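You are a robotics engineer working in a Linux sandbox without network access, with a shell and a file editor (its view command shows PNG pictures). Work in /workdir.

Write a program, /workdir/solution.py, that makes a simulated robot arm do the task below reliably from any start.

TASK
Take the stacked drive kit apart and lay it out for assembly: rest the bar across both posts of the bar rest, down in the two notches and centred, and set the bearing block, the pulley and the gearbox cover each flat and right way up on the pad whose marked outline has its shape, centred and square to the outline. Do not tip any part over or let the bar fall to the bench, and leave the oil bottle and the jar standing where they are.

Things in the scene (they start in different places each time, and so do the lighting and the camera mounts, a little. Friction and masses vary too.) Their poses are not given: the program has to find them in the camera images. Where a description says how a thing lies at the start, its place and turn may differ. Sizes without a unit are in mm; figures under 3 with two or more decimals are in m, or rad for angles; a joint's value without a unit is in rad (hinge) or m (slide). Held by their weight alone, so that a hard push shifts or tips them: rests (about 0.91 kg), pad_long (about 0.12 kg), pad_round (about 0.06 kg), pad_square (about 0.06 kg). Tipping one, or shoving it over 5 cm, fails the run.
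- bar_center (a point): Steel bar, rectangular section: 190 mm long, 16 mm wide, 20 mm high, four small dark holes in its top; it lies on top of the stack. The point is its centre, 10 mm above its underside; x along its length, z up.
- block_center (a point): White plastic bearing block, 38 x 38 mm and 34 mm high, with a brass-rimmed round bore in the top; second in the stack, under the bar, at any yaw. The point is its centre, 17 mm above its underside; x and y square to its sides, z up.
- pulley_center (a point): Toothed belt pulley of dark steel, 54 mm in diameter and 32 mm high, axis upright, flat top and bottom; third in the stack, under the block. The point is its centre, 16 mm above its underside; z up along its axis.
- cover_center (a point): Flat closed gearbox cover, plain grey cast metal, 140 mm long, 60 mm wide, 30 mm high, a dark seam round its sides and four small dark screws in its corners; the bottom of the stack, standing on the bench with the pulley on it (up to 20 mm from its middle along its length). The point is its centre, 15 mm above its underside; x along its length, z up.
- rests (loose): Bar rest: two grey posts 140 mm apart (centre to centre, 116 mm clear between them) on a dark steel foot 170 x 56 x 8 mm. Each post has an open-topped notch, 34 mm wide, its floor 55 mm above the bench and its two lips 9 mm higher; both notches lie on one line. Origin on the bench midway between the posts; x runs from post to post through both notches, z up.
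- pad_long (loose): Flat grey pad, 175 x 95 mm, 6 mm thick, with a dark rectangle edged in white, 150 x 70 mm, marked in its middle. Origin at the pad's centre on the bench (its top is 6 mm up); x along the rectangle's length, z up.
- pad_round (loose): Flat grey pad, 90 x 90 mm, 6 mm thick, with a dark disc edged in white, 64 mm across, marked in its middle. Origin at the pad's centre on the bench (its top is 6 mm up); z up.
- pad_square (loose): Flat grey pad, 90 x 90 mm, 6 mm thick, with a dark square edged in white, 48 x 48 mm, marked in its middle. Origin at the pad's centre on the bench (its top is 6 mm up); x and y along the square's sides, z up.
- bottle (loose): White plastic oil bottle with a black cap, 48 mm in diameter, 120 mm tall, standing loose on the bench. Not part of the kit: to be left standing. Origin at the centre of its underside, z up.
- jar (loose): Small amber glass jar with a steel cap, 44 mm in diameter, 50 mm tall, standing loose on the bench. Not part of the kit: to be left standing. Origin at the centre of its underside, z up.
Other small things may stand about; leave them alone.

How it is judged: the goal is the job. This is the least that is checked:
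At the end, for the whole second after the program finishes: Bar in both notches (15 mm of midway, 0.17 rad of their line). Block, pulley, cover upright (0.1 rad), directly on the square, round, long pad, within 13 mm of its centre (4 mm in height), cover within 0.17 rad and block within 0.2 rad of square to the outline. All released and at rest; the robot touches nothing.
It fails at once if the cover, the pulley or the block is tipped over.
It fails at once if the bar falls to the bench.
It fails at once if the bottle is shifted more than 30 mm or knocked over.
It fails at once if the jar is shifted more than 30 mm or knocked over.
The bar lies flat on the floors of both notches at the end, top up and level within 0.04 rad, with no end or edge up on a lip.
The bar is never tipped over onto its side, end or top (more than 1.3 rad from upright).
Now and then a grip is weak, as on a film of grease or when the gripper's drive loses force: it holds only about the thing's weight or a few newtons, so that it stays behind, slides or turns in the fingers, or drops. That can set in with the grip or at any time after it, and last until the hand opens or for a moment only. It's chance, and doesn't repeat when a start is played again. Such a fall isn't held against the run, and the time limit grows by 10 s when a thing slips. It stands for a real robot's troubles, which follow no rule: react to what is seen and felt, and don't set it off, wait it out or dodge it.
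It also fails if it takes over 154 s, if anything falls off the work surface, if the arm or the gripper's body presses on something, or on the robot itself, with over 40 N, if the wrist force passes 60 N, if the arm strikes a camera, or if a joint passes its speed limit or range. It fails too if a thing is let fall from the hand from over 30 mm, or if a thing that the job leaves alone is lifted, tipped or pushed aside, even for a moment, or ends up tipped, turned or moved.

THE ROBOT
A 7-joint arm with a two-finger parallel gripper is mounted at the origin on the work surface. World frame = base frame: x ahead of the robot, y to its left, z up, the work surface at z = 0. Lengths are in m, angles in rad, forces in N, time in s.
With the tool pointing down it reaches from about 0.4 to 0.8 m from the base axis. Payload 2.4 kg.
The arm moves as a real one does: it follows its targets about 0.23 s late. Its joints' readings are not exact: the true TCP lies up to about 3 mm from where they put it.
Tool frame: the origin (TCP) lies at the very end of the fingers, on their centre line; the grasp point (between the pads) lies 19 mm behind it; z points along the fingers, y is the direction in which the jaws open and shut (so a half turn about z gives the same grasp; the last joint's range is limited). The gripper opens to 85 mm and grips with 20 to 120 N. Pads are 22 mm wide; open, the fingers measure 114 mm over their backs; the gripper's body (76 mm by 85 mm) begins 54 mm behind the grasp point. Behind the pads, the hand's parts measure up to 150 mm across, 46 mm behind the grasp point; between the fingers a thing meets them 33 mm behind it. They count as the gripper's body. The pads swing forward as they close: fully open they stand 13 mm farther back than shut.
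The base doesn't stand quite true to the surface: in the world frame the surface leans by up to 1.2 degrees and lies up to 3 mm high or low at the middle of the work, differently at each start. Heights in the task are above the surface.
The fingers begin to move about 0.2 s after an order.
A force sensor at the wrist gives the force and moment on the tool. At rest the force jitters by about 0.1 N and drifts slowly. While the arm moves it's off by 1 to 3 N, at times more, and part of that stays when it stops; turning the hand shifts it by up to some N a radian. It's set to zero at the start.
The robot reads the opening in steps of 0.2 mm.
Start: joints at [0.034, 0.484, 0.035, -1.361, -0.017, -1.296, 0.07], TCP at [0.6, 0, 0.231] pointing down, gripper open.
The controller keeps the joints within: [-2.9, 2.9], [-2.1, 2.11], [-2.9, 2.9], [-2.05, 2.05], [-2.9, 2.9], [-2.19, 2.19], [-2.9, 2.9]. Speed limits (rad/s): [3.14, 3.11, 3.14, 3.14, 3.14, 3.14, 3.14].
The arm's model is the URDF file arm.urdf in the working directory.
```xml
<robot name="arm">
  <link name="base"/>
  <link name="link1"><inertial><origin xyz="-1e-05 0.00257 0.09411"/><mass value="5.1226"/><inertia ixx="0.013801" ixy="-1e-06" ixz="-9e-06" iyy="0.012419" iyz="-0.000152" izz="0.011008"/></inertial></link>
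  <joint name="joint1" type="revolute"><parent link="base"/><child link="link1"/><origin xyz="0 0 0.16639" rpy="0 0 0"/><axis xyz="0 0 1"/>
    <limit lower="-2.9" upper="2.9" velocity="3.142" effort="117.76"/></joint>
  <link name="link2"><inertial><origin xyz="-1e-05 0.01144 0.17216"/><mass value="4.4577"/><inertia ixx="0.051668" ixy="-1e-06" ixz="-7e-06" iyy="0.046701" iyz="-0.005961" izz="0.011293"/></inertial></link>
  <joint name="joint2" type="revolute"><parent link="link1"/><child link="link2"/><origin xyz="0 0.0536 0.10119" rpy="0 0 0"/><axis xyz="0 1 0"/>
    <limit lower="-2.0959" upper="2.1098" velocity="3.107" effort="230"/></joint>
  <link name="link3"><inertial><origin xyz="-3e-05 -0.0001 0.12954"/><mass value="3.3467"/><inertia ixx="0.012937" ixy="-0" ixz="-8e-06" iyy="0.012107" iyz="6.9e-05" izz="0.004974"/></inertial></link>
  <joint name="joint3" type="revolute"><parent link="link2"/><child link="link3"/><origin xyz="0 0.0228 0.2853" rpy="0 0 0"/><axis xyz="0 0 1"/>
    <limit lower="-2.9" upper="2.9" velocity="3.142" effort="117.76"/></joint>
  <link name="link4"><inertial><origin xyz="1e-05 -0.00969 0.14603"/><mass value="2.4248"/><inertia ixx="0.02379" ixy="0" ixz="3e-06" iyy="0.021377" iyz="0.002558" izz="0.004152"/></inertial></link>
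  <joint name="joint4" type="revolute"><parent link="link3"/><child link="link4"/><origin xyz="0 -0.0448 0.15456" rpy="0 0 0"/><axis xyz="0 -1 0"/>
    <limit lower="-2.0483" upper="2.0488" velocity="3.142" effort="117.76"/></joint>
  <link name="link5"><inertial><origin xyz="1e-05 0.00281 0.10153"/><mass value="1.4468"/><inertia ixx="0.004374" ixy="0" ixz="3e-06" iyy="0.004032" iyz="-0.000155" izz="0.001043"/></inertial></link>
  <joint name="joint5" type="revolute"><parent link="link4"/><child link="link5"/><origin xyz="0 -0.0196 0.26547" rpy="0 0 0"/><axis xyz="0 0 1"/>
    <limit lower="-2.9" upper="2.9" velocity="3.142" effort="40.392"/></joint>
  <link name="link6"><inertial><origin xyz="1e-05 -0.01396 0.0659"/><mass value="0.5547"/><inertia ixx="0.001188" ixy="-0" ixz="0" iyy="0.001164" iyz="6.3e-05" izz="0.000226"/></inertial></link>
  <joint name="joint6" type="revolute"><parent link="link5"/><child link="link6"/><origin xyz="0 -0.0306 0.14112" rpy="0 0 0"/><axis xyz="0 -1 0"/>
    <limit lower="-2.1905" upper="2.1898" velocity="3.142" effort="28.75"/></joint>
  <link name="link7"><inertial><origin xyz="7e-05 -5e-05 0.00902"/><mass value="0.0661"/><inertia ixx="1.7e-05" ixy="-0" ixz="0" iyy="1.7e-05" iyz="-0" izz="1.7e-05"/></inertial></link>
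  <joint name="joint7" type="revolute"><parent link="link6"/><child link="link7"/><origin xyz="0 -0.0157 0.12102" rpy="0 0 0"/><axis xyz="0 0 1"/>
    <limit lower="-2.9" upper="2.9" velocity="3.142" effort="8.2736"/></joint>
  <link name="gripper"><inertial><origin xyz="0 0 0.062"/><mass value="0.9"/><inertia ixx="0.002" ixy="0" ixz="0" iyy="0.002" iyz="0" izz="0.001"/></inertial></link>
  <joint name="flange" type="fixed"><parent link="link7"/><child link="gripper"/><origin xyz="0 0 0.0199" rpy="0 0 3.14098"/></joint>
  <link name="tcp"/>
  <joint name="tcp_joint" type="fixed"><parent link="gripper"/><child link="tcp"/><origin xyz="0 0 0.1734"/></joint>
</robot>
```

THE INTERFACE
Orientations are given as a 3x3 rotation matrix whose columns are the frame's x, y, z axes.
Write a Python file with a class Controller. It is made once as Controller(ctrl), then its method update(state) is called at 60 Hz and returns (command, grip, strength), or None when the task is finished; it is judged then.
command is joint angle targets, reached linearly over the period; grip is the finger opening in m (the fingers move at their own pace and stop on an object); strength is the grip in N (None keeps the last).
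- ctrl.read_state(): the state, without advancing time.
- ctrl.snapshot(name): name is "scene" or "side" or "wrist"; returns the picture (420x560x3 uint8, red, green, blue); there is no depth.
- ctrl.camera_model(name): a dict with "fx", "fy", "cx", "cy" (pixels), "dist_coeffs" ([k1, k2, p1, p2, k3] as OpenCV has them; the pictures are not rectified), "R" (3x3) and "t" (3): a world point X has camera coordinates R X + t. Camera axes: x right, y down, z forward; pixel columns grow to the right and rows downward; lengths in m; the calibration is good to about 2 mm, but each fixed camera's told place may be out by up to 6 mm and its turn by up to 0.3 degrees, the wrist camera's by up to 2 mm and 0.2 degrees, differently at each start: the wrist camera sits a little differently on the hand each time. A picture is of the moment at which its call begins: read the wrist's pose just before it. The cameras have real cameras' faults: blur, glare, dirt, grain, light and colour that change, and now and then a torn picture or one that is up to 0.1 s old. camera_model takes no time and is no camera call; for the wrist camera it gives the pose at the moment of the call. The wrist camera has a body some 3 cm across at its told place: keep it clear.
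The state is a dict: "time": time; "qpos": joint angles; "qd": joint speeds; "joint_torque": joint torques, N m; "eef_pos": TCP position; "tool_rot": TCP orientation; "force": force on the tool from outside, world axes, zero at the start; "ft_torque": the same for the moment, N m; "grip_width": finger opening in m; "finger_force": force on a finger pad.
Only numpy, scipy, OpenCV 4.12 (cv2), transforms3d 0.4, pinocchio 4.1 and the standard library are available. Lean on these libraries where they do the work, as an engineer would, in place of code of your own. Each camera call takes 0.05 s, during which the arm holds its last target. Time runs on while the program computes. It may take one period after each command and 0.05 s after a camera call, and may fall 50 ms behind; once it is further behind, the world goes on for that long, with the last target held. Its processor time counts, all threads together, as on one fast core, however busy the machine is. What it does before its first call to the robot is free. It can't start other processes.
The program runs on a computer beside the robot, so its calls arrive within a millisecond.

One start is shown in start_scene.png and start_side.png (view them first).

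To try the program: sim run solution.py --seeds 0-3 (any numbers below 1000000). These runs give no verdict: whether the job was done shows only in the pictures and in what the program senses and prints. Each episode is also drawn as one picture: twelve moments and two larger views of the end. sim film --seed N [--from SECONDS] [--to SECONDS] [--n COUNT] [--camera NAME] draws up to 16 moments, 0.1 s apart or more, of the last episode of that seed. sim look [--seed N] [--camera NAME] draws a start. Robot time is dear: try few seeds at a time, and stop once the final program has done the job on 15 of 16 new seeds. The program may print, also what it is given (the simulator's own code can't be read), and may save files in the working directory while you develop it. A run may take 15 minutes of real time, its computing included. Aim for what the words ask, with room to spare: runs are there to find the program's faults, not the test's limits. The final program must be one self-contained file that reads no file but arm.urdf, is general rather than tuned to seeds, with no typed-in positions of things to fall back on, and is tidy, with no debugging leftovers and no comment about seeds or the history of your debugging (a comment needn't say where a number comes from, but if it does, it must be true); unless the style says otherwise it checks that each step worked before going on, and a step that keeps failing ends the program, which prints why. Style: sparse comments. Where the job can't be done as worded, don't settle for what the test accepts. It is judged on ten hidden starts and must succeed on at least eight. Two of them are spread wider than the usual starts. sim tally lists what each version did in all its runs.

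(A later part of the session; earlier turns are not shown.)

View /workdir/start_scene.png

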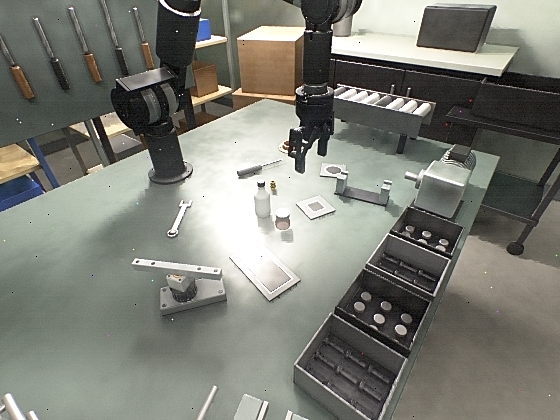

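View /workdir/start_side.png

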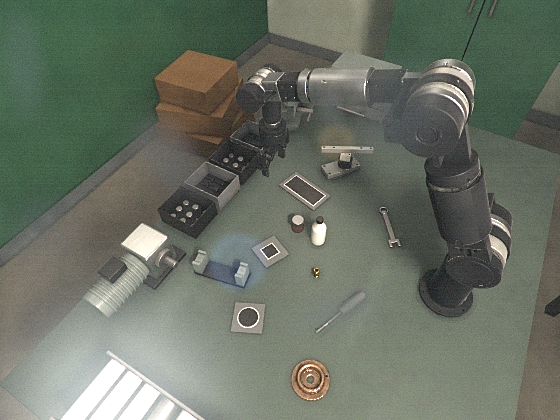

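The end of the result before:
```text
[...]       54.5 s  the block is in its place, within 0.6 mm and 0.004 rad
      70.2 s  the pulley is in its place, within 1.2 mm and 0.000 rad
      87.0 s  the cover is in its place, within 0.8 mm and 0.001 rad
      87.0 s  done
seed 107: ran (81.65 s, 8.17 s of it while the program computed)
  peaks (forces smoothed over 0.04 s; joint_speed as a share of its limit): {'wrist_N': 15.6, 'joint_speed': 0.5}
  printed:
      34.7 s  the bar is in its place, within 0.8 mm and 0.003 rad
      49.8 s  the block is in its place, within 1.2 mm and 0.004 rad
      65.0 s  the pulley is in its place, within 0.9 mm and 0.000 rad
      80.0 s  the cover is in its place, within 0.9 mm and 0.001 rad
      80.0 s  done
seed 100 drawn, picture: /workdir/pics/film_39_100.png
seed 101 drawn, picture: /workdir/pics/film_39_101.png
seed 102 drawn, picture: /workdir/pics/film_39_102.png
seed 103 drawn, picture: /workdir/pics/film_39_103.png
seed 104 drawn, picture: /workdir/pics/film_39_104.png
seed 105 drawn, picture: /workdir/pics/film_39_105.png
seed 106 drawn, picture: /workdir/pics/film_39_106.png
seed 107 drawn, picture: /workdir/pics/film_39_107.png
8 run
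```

```bash
cd /workdir; cat > dev/ends.py <<'E'
import sys,cv2,glob,numpy as np
o=[]
for s in sys.argv[2:]:
    im=cv2.imread(sorted(glob.glob(f'pics/film_*_{s}.png'),key=lambda f:int(f.split('_')[1]))[-1])
    a=cv2.resize(im[60:200,30:270],(336,196),interpolation=cv2.INTER_CUBIC); b=cv2.resize(im[510:650,930:1170],(336,196),interpolation=cv2.INTER_CUBIC)
    e=cv2.resize(im[790:1110,690:1120],(527,392),interpolation=cv2.INTER_CUBIC); t=np.hstack([np.vstack([a,b]),e]); cv2.putText(t,s,(5,20),0,.7,(0,255,255),2); o.append(t)
cv2.imwrite(sys.argv[1],np.vstack([np.hstack(o[i:i+2]) for i in range(0,len(o),2)]))
E
python dev/ends.py /tmp/a.png 100 101 102 103 104 105 106 107
```

View /tmp/a.png

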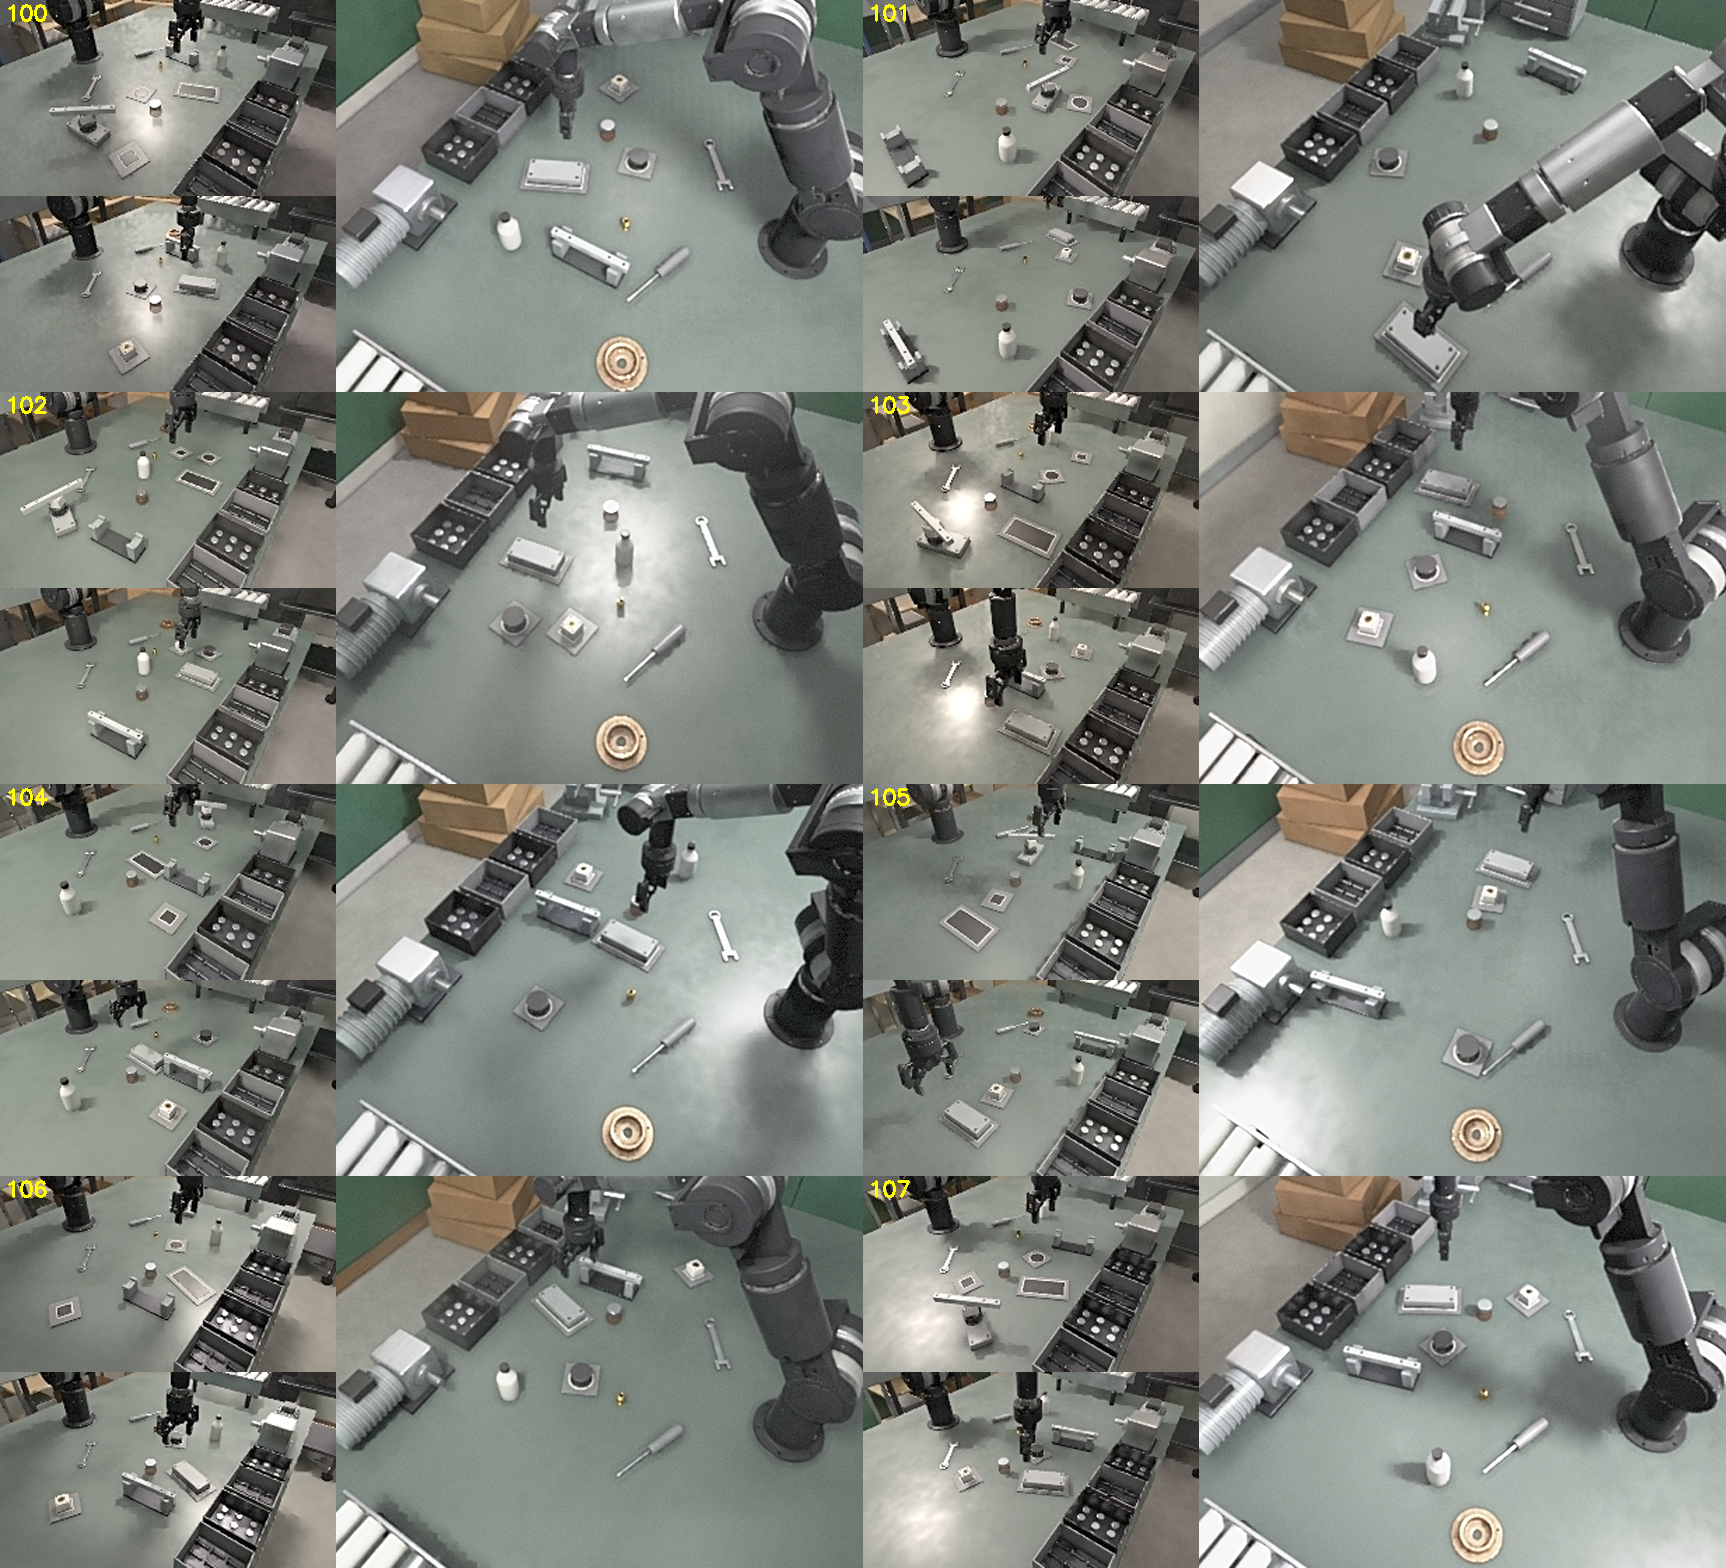

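```bash
cd /workdir; sim run solution.py --seeds 108-115 | grep -v drawn; python dev/ends.py /tmp/a.png 108 109 110 111 112 113 114 115
```

View /tmp/a.png

```text
seed 108: ran (102.17 s, 11.2 s of it while the program computed)
  peaks (forces smoothed over 0.04 s; joint_speed as a share of its limit): {'wrist_N': 18.0, 'joint_speed': 0.51}
  printed:
      39.1 s  the bar is in its place, within 0.5 mm and 0.004 rad
      55.0 s  the block is in its place, within 1.2 mm and 0.003 rad
      69.5 s  the pulley is in its place, within 1.1 mm and 0.000 rad
      78.2 s  the cover left the fingers
     100.5 s  the cover is in its place, within 1.0 mm and 0.001 rad
     100.5 s  done
seed 109: ran (81.08 s, 8.54 s of it while the program computed)
  peaks (forces smoothed over 0.04 s; joint_speed as a share of its limit): {'wrist_N': 17.97, 'joint_speed': 0.54}
  printed:
      34.1 s  the bar is in its place, within 0.8 mm and 0.004 rad
      49.8 s  the block is in its place, within 1.0 mm and 0.002 rad
      64.5 s  the pulley is in its place, within 1.3 mm and 0.000 rad
      79.4 s  the cover is in its place, within 0.9 mm and 0.002 rad
      79.4 s  done
seed 110: ran (92.07 s, 8.39 s of it while the program computed)
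  peaks (forces smoothed over 0.04 s; joint_speed as a share of its limit): {'wrist_N': 17.64, 'joint_speed': 0.48}
  printed:
      34.0 s  the bar is in its place, within 1.5 mm and 0.005 rad
      40.8 s  the grip on the block is failing: setting it back down
      55.5 s  the block is in its place, within 0.2 mm and 0.007 rad
      72.1 s  the pulley is in its place, within 1.5 mm and 0.000 rad
      90.4 s  the cover is in its place, within 0.8 mm and 0.000 rad
      90.4 s  done
seed 111: ran (87.87 s, 8.37 s of it while the program computed)
  peaks (forces smoothed over 0.04 s; joint_speed as a share of its limit): {'wrist_N': 13.06, 'joint_speed': 0.5}
  printed:
      36.0 s  the bar is in its place, within 0.7 mm and 0.006 rad
      51.4 s  the block is in its place, within 0.3 mm and 0.013 rad
      69.5 s  the pulley is in its place, within 1.2 mm and 0.000 rad
      86.2 s  the cover is in its place, within 2.2 mm and 0.005 rad
      86.2 s  done
seed 112: ran (89.57 s, 8.52 s of it while the program computed)
  peaks (forces smoothed over 0.04 s; joint_speed as a share of its limit): {'wrist_N': 16.07, 'joint_speed': 0.54}
  printed:
      25.3 s  the grip on the bar is failing: setting it back down
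      41.1 s  the bar is in its place, within 0.9 mm and 0.005 rad
      56.5 s  the block is in its place, within 1.6 mm and 0.006 rad
      70.6 s  the pulley is in its place, within 0.8 mm and 0.000 rad
      87.9 s  the cover is in its place, within 0.6 mm and 0.001 rad
      87.9 s  done
seed 113: ran (84.35 s, 8.75 s of it while the program computed)
  peaks (forces smoothed over 0.04 s; joint_speed as a share of its limit): {'wrist_N': 14.35, 'joint_speed': 0.54}
  printed:
      34.2 s  the bar is in its place, within 1.8 mm and 0.004 rad
      49.6 s  the block is in its place, within 1.0 mm and 0.005 rad
      67.9 s  the pulley is in its place, within 0.7 mm and 0.000 rad
      82.7 s  the cover is in its place, within 1.1 mm and 0.000 rad
      82.7 s  done
seed 114: ran (91.07 s, 8.52 s of it while the program computed)
  peaks (forces smoothed over 0.04 s; joint_speed as a share of its limit): {'wrist_N': 20.96, 'joint_speed': 0.48}
  printed:
      25.3 s  the grip on the bar is failing: setting it back down
      41.2 s  the bar is in its place, within 0.3 mm and 0.005 rad
      57.1 s  the block is in its place, within 0.7 mm and 0.016 rad
      71.7 s  the pulley is in its place, within 0.7 mm and 0.000 rad
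      89.5 s  the cover is in its place, within 1.0 mm and 0.002 rad
      89.5 s  done
seed 115: ran (84.83 s, 8.44 s of it while the program computed)
  peaks (forces smoothed over 0.04 s; joint_speed as a share of its limit): {'wrist_N': 15.59, 'joint_speed': 0.55}
  printed:
      33.4 s  the bar is in its place, within 1.2 mm and 0.007 rad
      49.8 s  the block is in its place, within 0.9 mm and 0.015 rad
      64.7 s  the pulley is in its place, within 0.3 mm and 0.000 rad
      83.2 s  the cover is in its place, within 1.7 mm and 0.002 rad
      83.2 s  done
8 run
```

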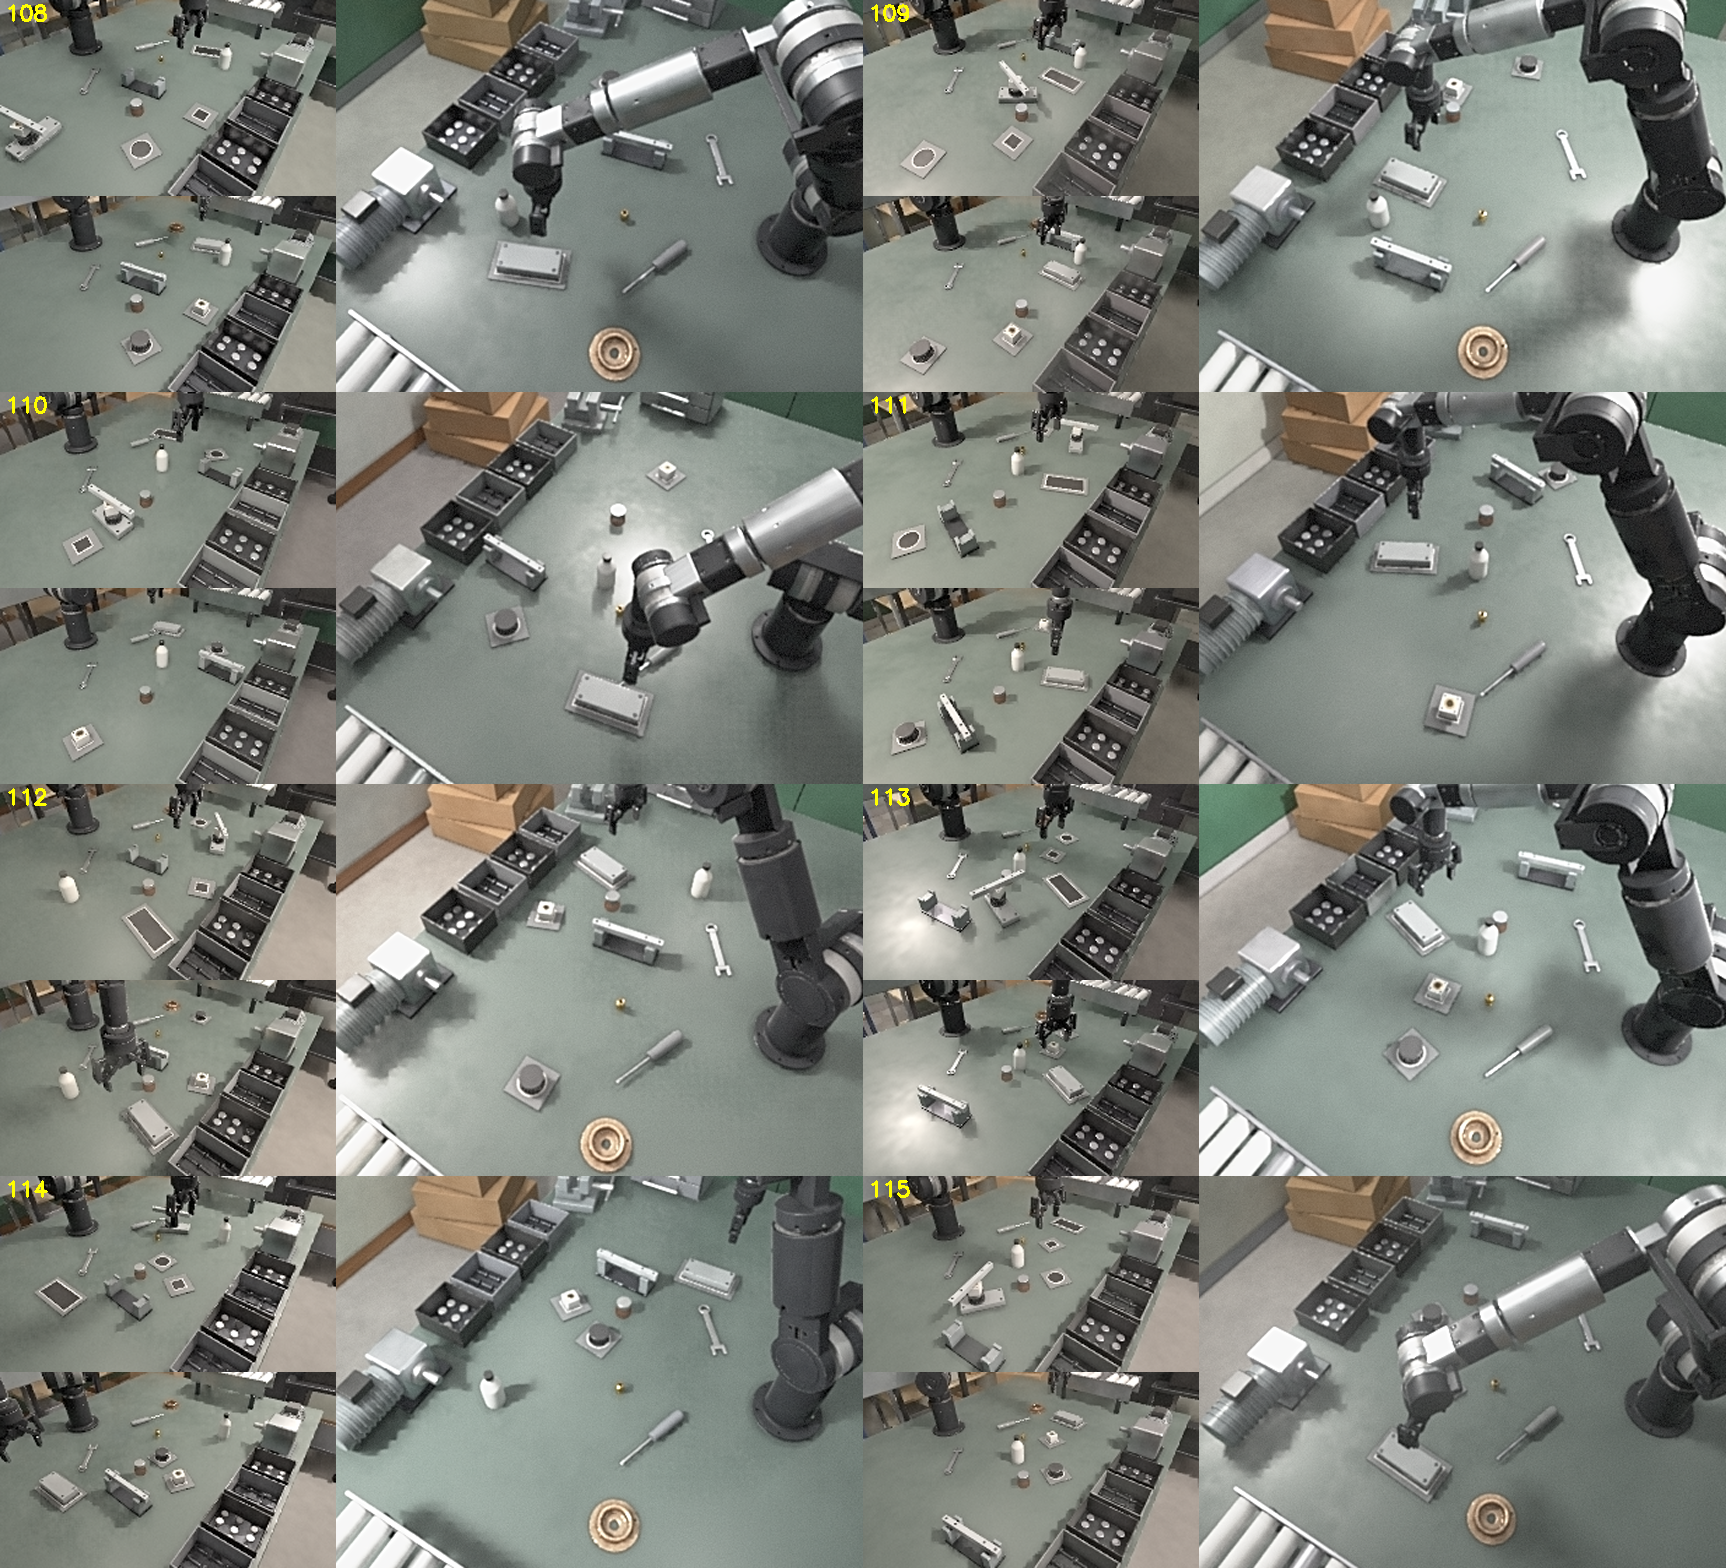

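```bash
cd /workdir; sim film --seed 108 --from 76.4 --to 79.0 --n 12 --camera wrist; sim tally; cat dev/p1.py dev/p2.py | cmp - solution.py && echo same; wc -l solution.py; grep -n -i -E "seed|debug|pickle|open\(|print\(|^import|^from|urdf" solution.py; sed -n '1,/^# -* planning/p' solution.py | grep -n -E '#|"""'
```

```text
picture: /workdir/pics/part_3_108.png
version 1, dev/probe.py: 1 runs, on seeds 1; peak wrist force 0 N, highest fall 0 mm, largest shift of a thing to be left alone 0 mm
version 2, dev/collect.py: 6 runs, on seeds 0-5; peak wrist force 1 N, highest fall 0 mm, largest shift of a thing to be left alone 0 mm
version 3, dev/collect2.py: 8 runs, on seeds 0,6-12; peak wrist force 1 N, highest fall 0 mm, largest shift of a thing to be left alone 0 mm
version 4, dev/logged.py: 4 runs, on seeds 1-2,7-8; peak wrist force 18 N, highest fall 0 mm, largest shift of a thing to be left alone 0 mm
version 5, dev/logged.py: 4 runs, on seeds 0,6,20-21; peak wrist force 18 N, highest fall 0 mm, largest shift of a thing to be left alone 0 mm
version 6, dev/logged.py: 4 runs, on seeds 30-33; peak wrist force 34 N, highest fall 83 mm, largest shift of a thing to be left alone 6 mm
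version 7, dev/logged.py: 4 runs, on seeds 31,33-35; peak wrist force 11 N, highest fall 83 mm, largest shift of a thing to be left alone 5 mm
version 8, solution.py as it stands: 16 runs, on seeds 100-115; peak wrist force 21 N, highest fall 70 mm, largest shift of a thing to be left alone 0 mm
same
979 solution.py
6:import cv2
7:import numpy as np
8:import pinocchio as pin
9:from scipy import ndimage
10:from scipy.optimize import least_squares
11:from scipy.spatial import ConvexHull
424:        self.model = pin.buildModelFromUrdf("arm.urdf")
621:        print(f"{self.state['time']:6.1f} s  {text}")
1:"""Takes the stacked drive kit apart and lays it out on its pads and bar rest.
5:"""
16:TRANSIT = 0.16  # the TCP clears everything at this height
21:    """The job cannot go on."""
25:    """The part is no longer in the hand."""
60:    """The pose after a step in its own frame, with the yaw left unwrapped."""
74:# ---------------------------------------------------------------- models
92:    """An edge model, in mm. period: the turn after which it looks the same, 0 if round.
97:    """
171:    """How far the fingertips stand behind the TCP: an arc from none when shut to 13 mm when open."""
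176:    """Corners of convex pieces that enclose the hand, in the tool frame."""
188:# ---------------------------------------------------------------- vision
191:    """Estimates shared by all pictures: the bench's frame in the world, and the camera's mounting error."""
203:    """Per pixel: edge direction as a doubled angle (2 channels), and the brightness slope's direction (2)."""
247:        """The picture, and each pixel's weight, on a level plane."""
257:        """Searches across each visible model edge for a picture edge."""
317:    """The best level poses at height z, by correlating the thing's outline with the fused edges."""
347:    """Share of the visible model edges that the pictures bear out."""
353:    """Share of edges of other things that show in the pictures though the thing, at this pose, would hide them."""
364:    """Fits the pose to the pictures; spread is how far it may be out along and about its own axes (0: fixed)."""
380:    """(agreement, pose) for each start, best first."""
386:    """Fits the bench plane, the camera mount and the standing things together."""
408:# ---------------------------------------------------------------- planning
```

View /workdir/pics/part_3_108.png

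```bash
cd /workdir; sim tally solution.py
```

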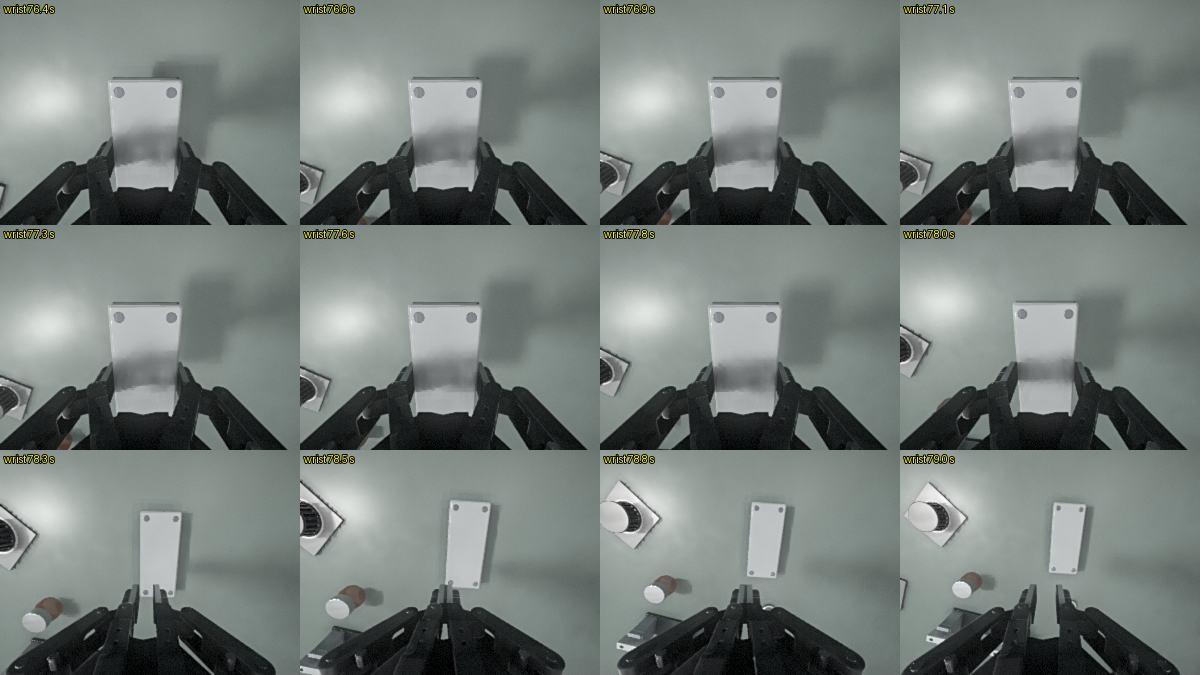

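```text
version 1, dev/probe.py: 1 runs, on seeds 1; peak wrist force 0 N, highest fall 0 mm, largest shift of a thing to be left alone 0 mm
version 2, dev/collect.py: 6 runs, on seeds 0-5; peak wrist force 1 N, highest fall 0 mm, largest shift of a thing to be left alone 0 mm
version 3, dev/collect2.py: 8 runs, on seeds 0,6-12; peak wrist force 1 N, highest fall 0 mm, largest shift of a thing to be left alone 0 mm
version 4, dev/logged.py: 4 runs, on seeds 1-2,7-8; peak wrist force 18 N, highest fall 0 mm, largest shift of a thing to be left alone 0 mm
version 5, dev/logged.py: 4 runs, on seeds 0,6,20-21; peak wrist force 18 N, highest fall 0 mm, largest shift of a thing to be left alone 0 mm
version 6, dev/logged.py: 4 runs, on seeds 30-33; peak wrist force 34 N, highest fall 83 mm, largest shift of a thing to be left alone 6 mm
version 7, dev/logged.py: 4 runs, on seeds 31,33-35; peak wrist force 11 N, highest fall 83 mm, largest shift of a thing to be left alone 5 mm
version 8, solution.py as it stands: 16 runs, on seeds 100-115; peak wrist force 21 N, highest fall 70 mm, largest shift of a thing to be left alone 0 mm
```

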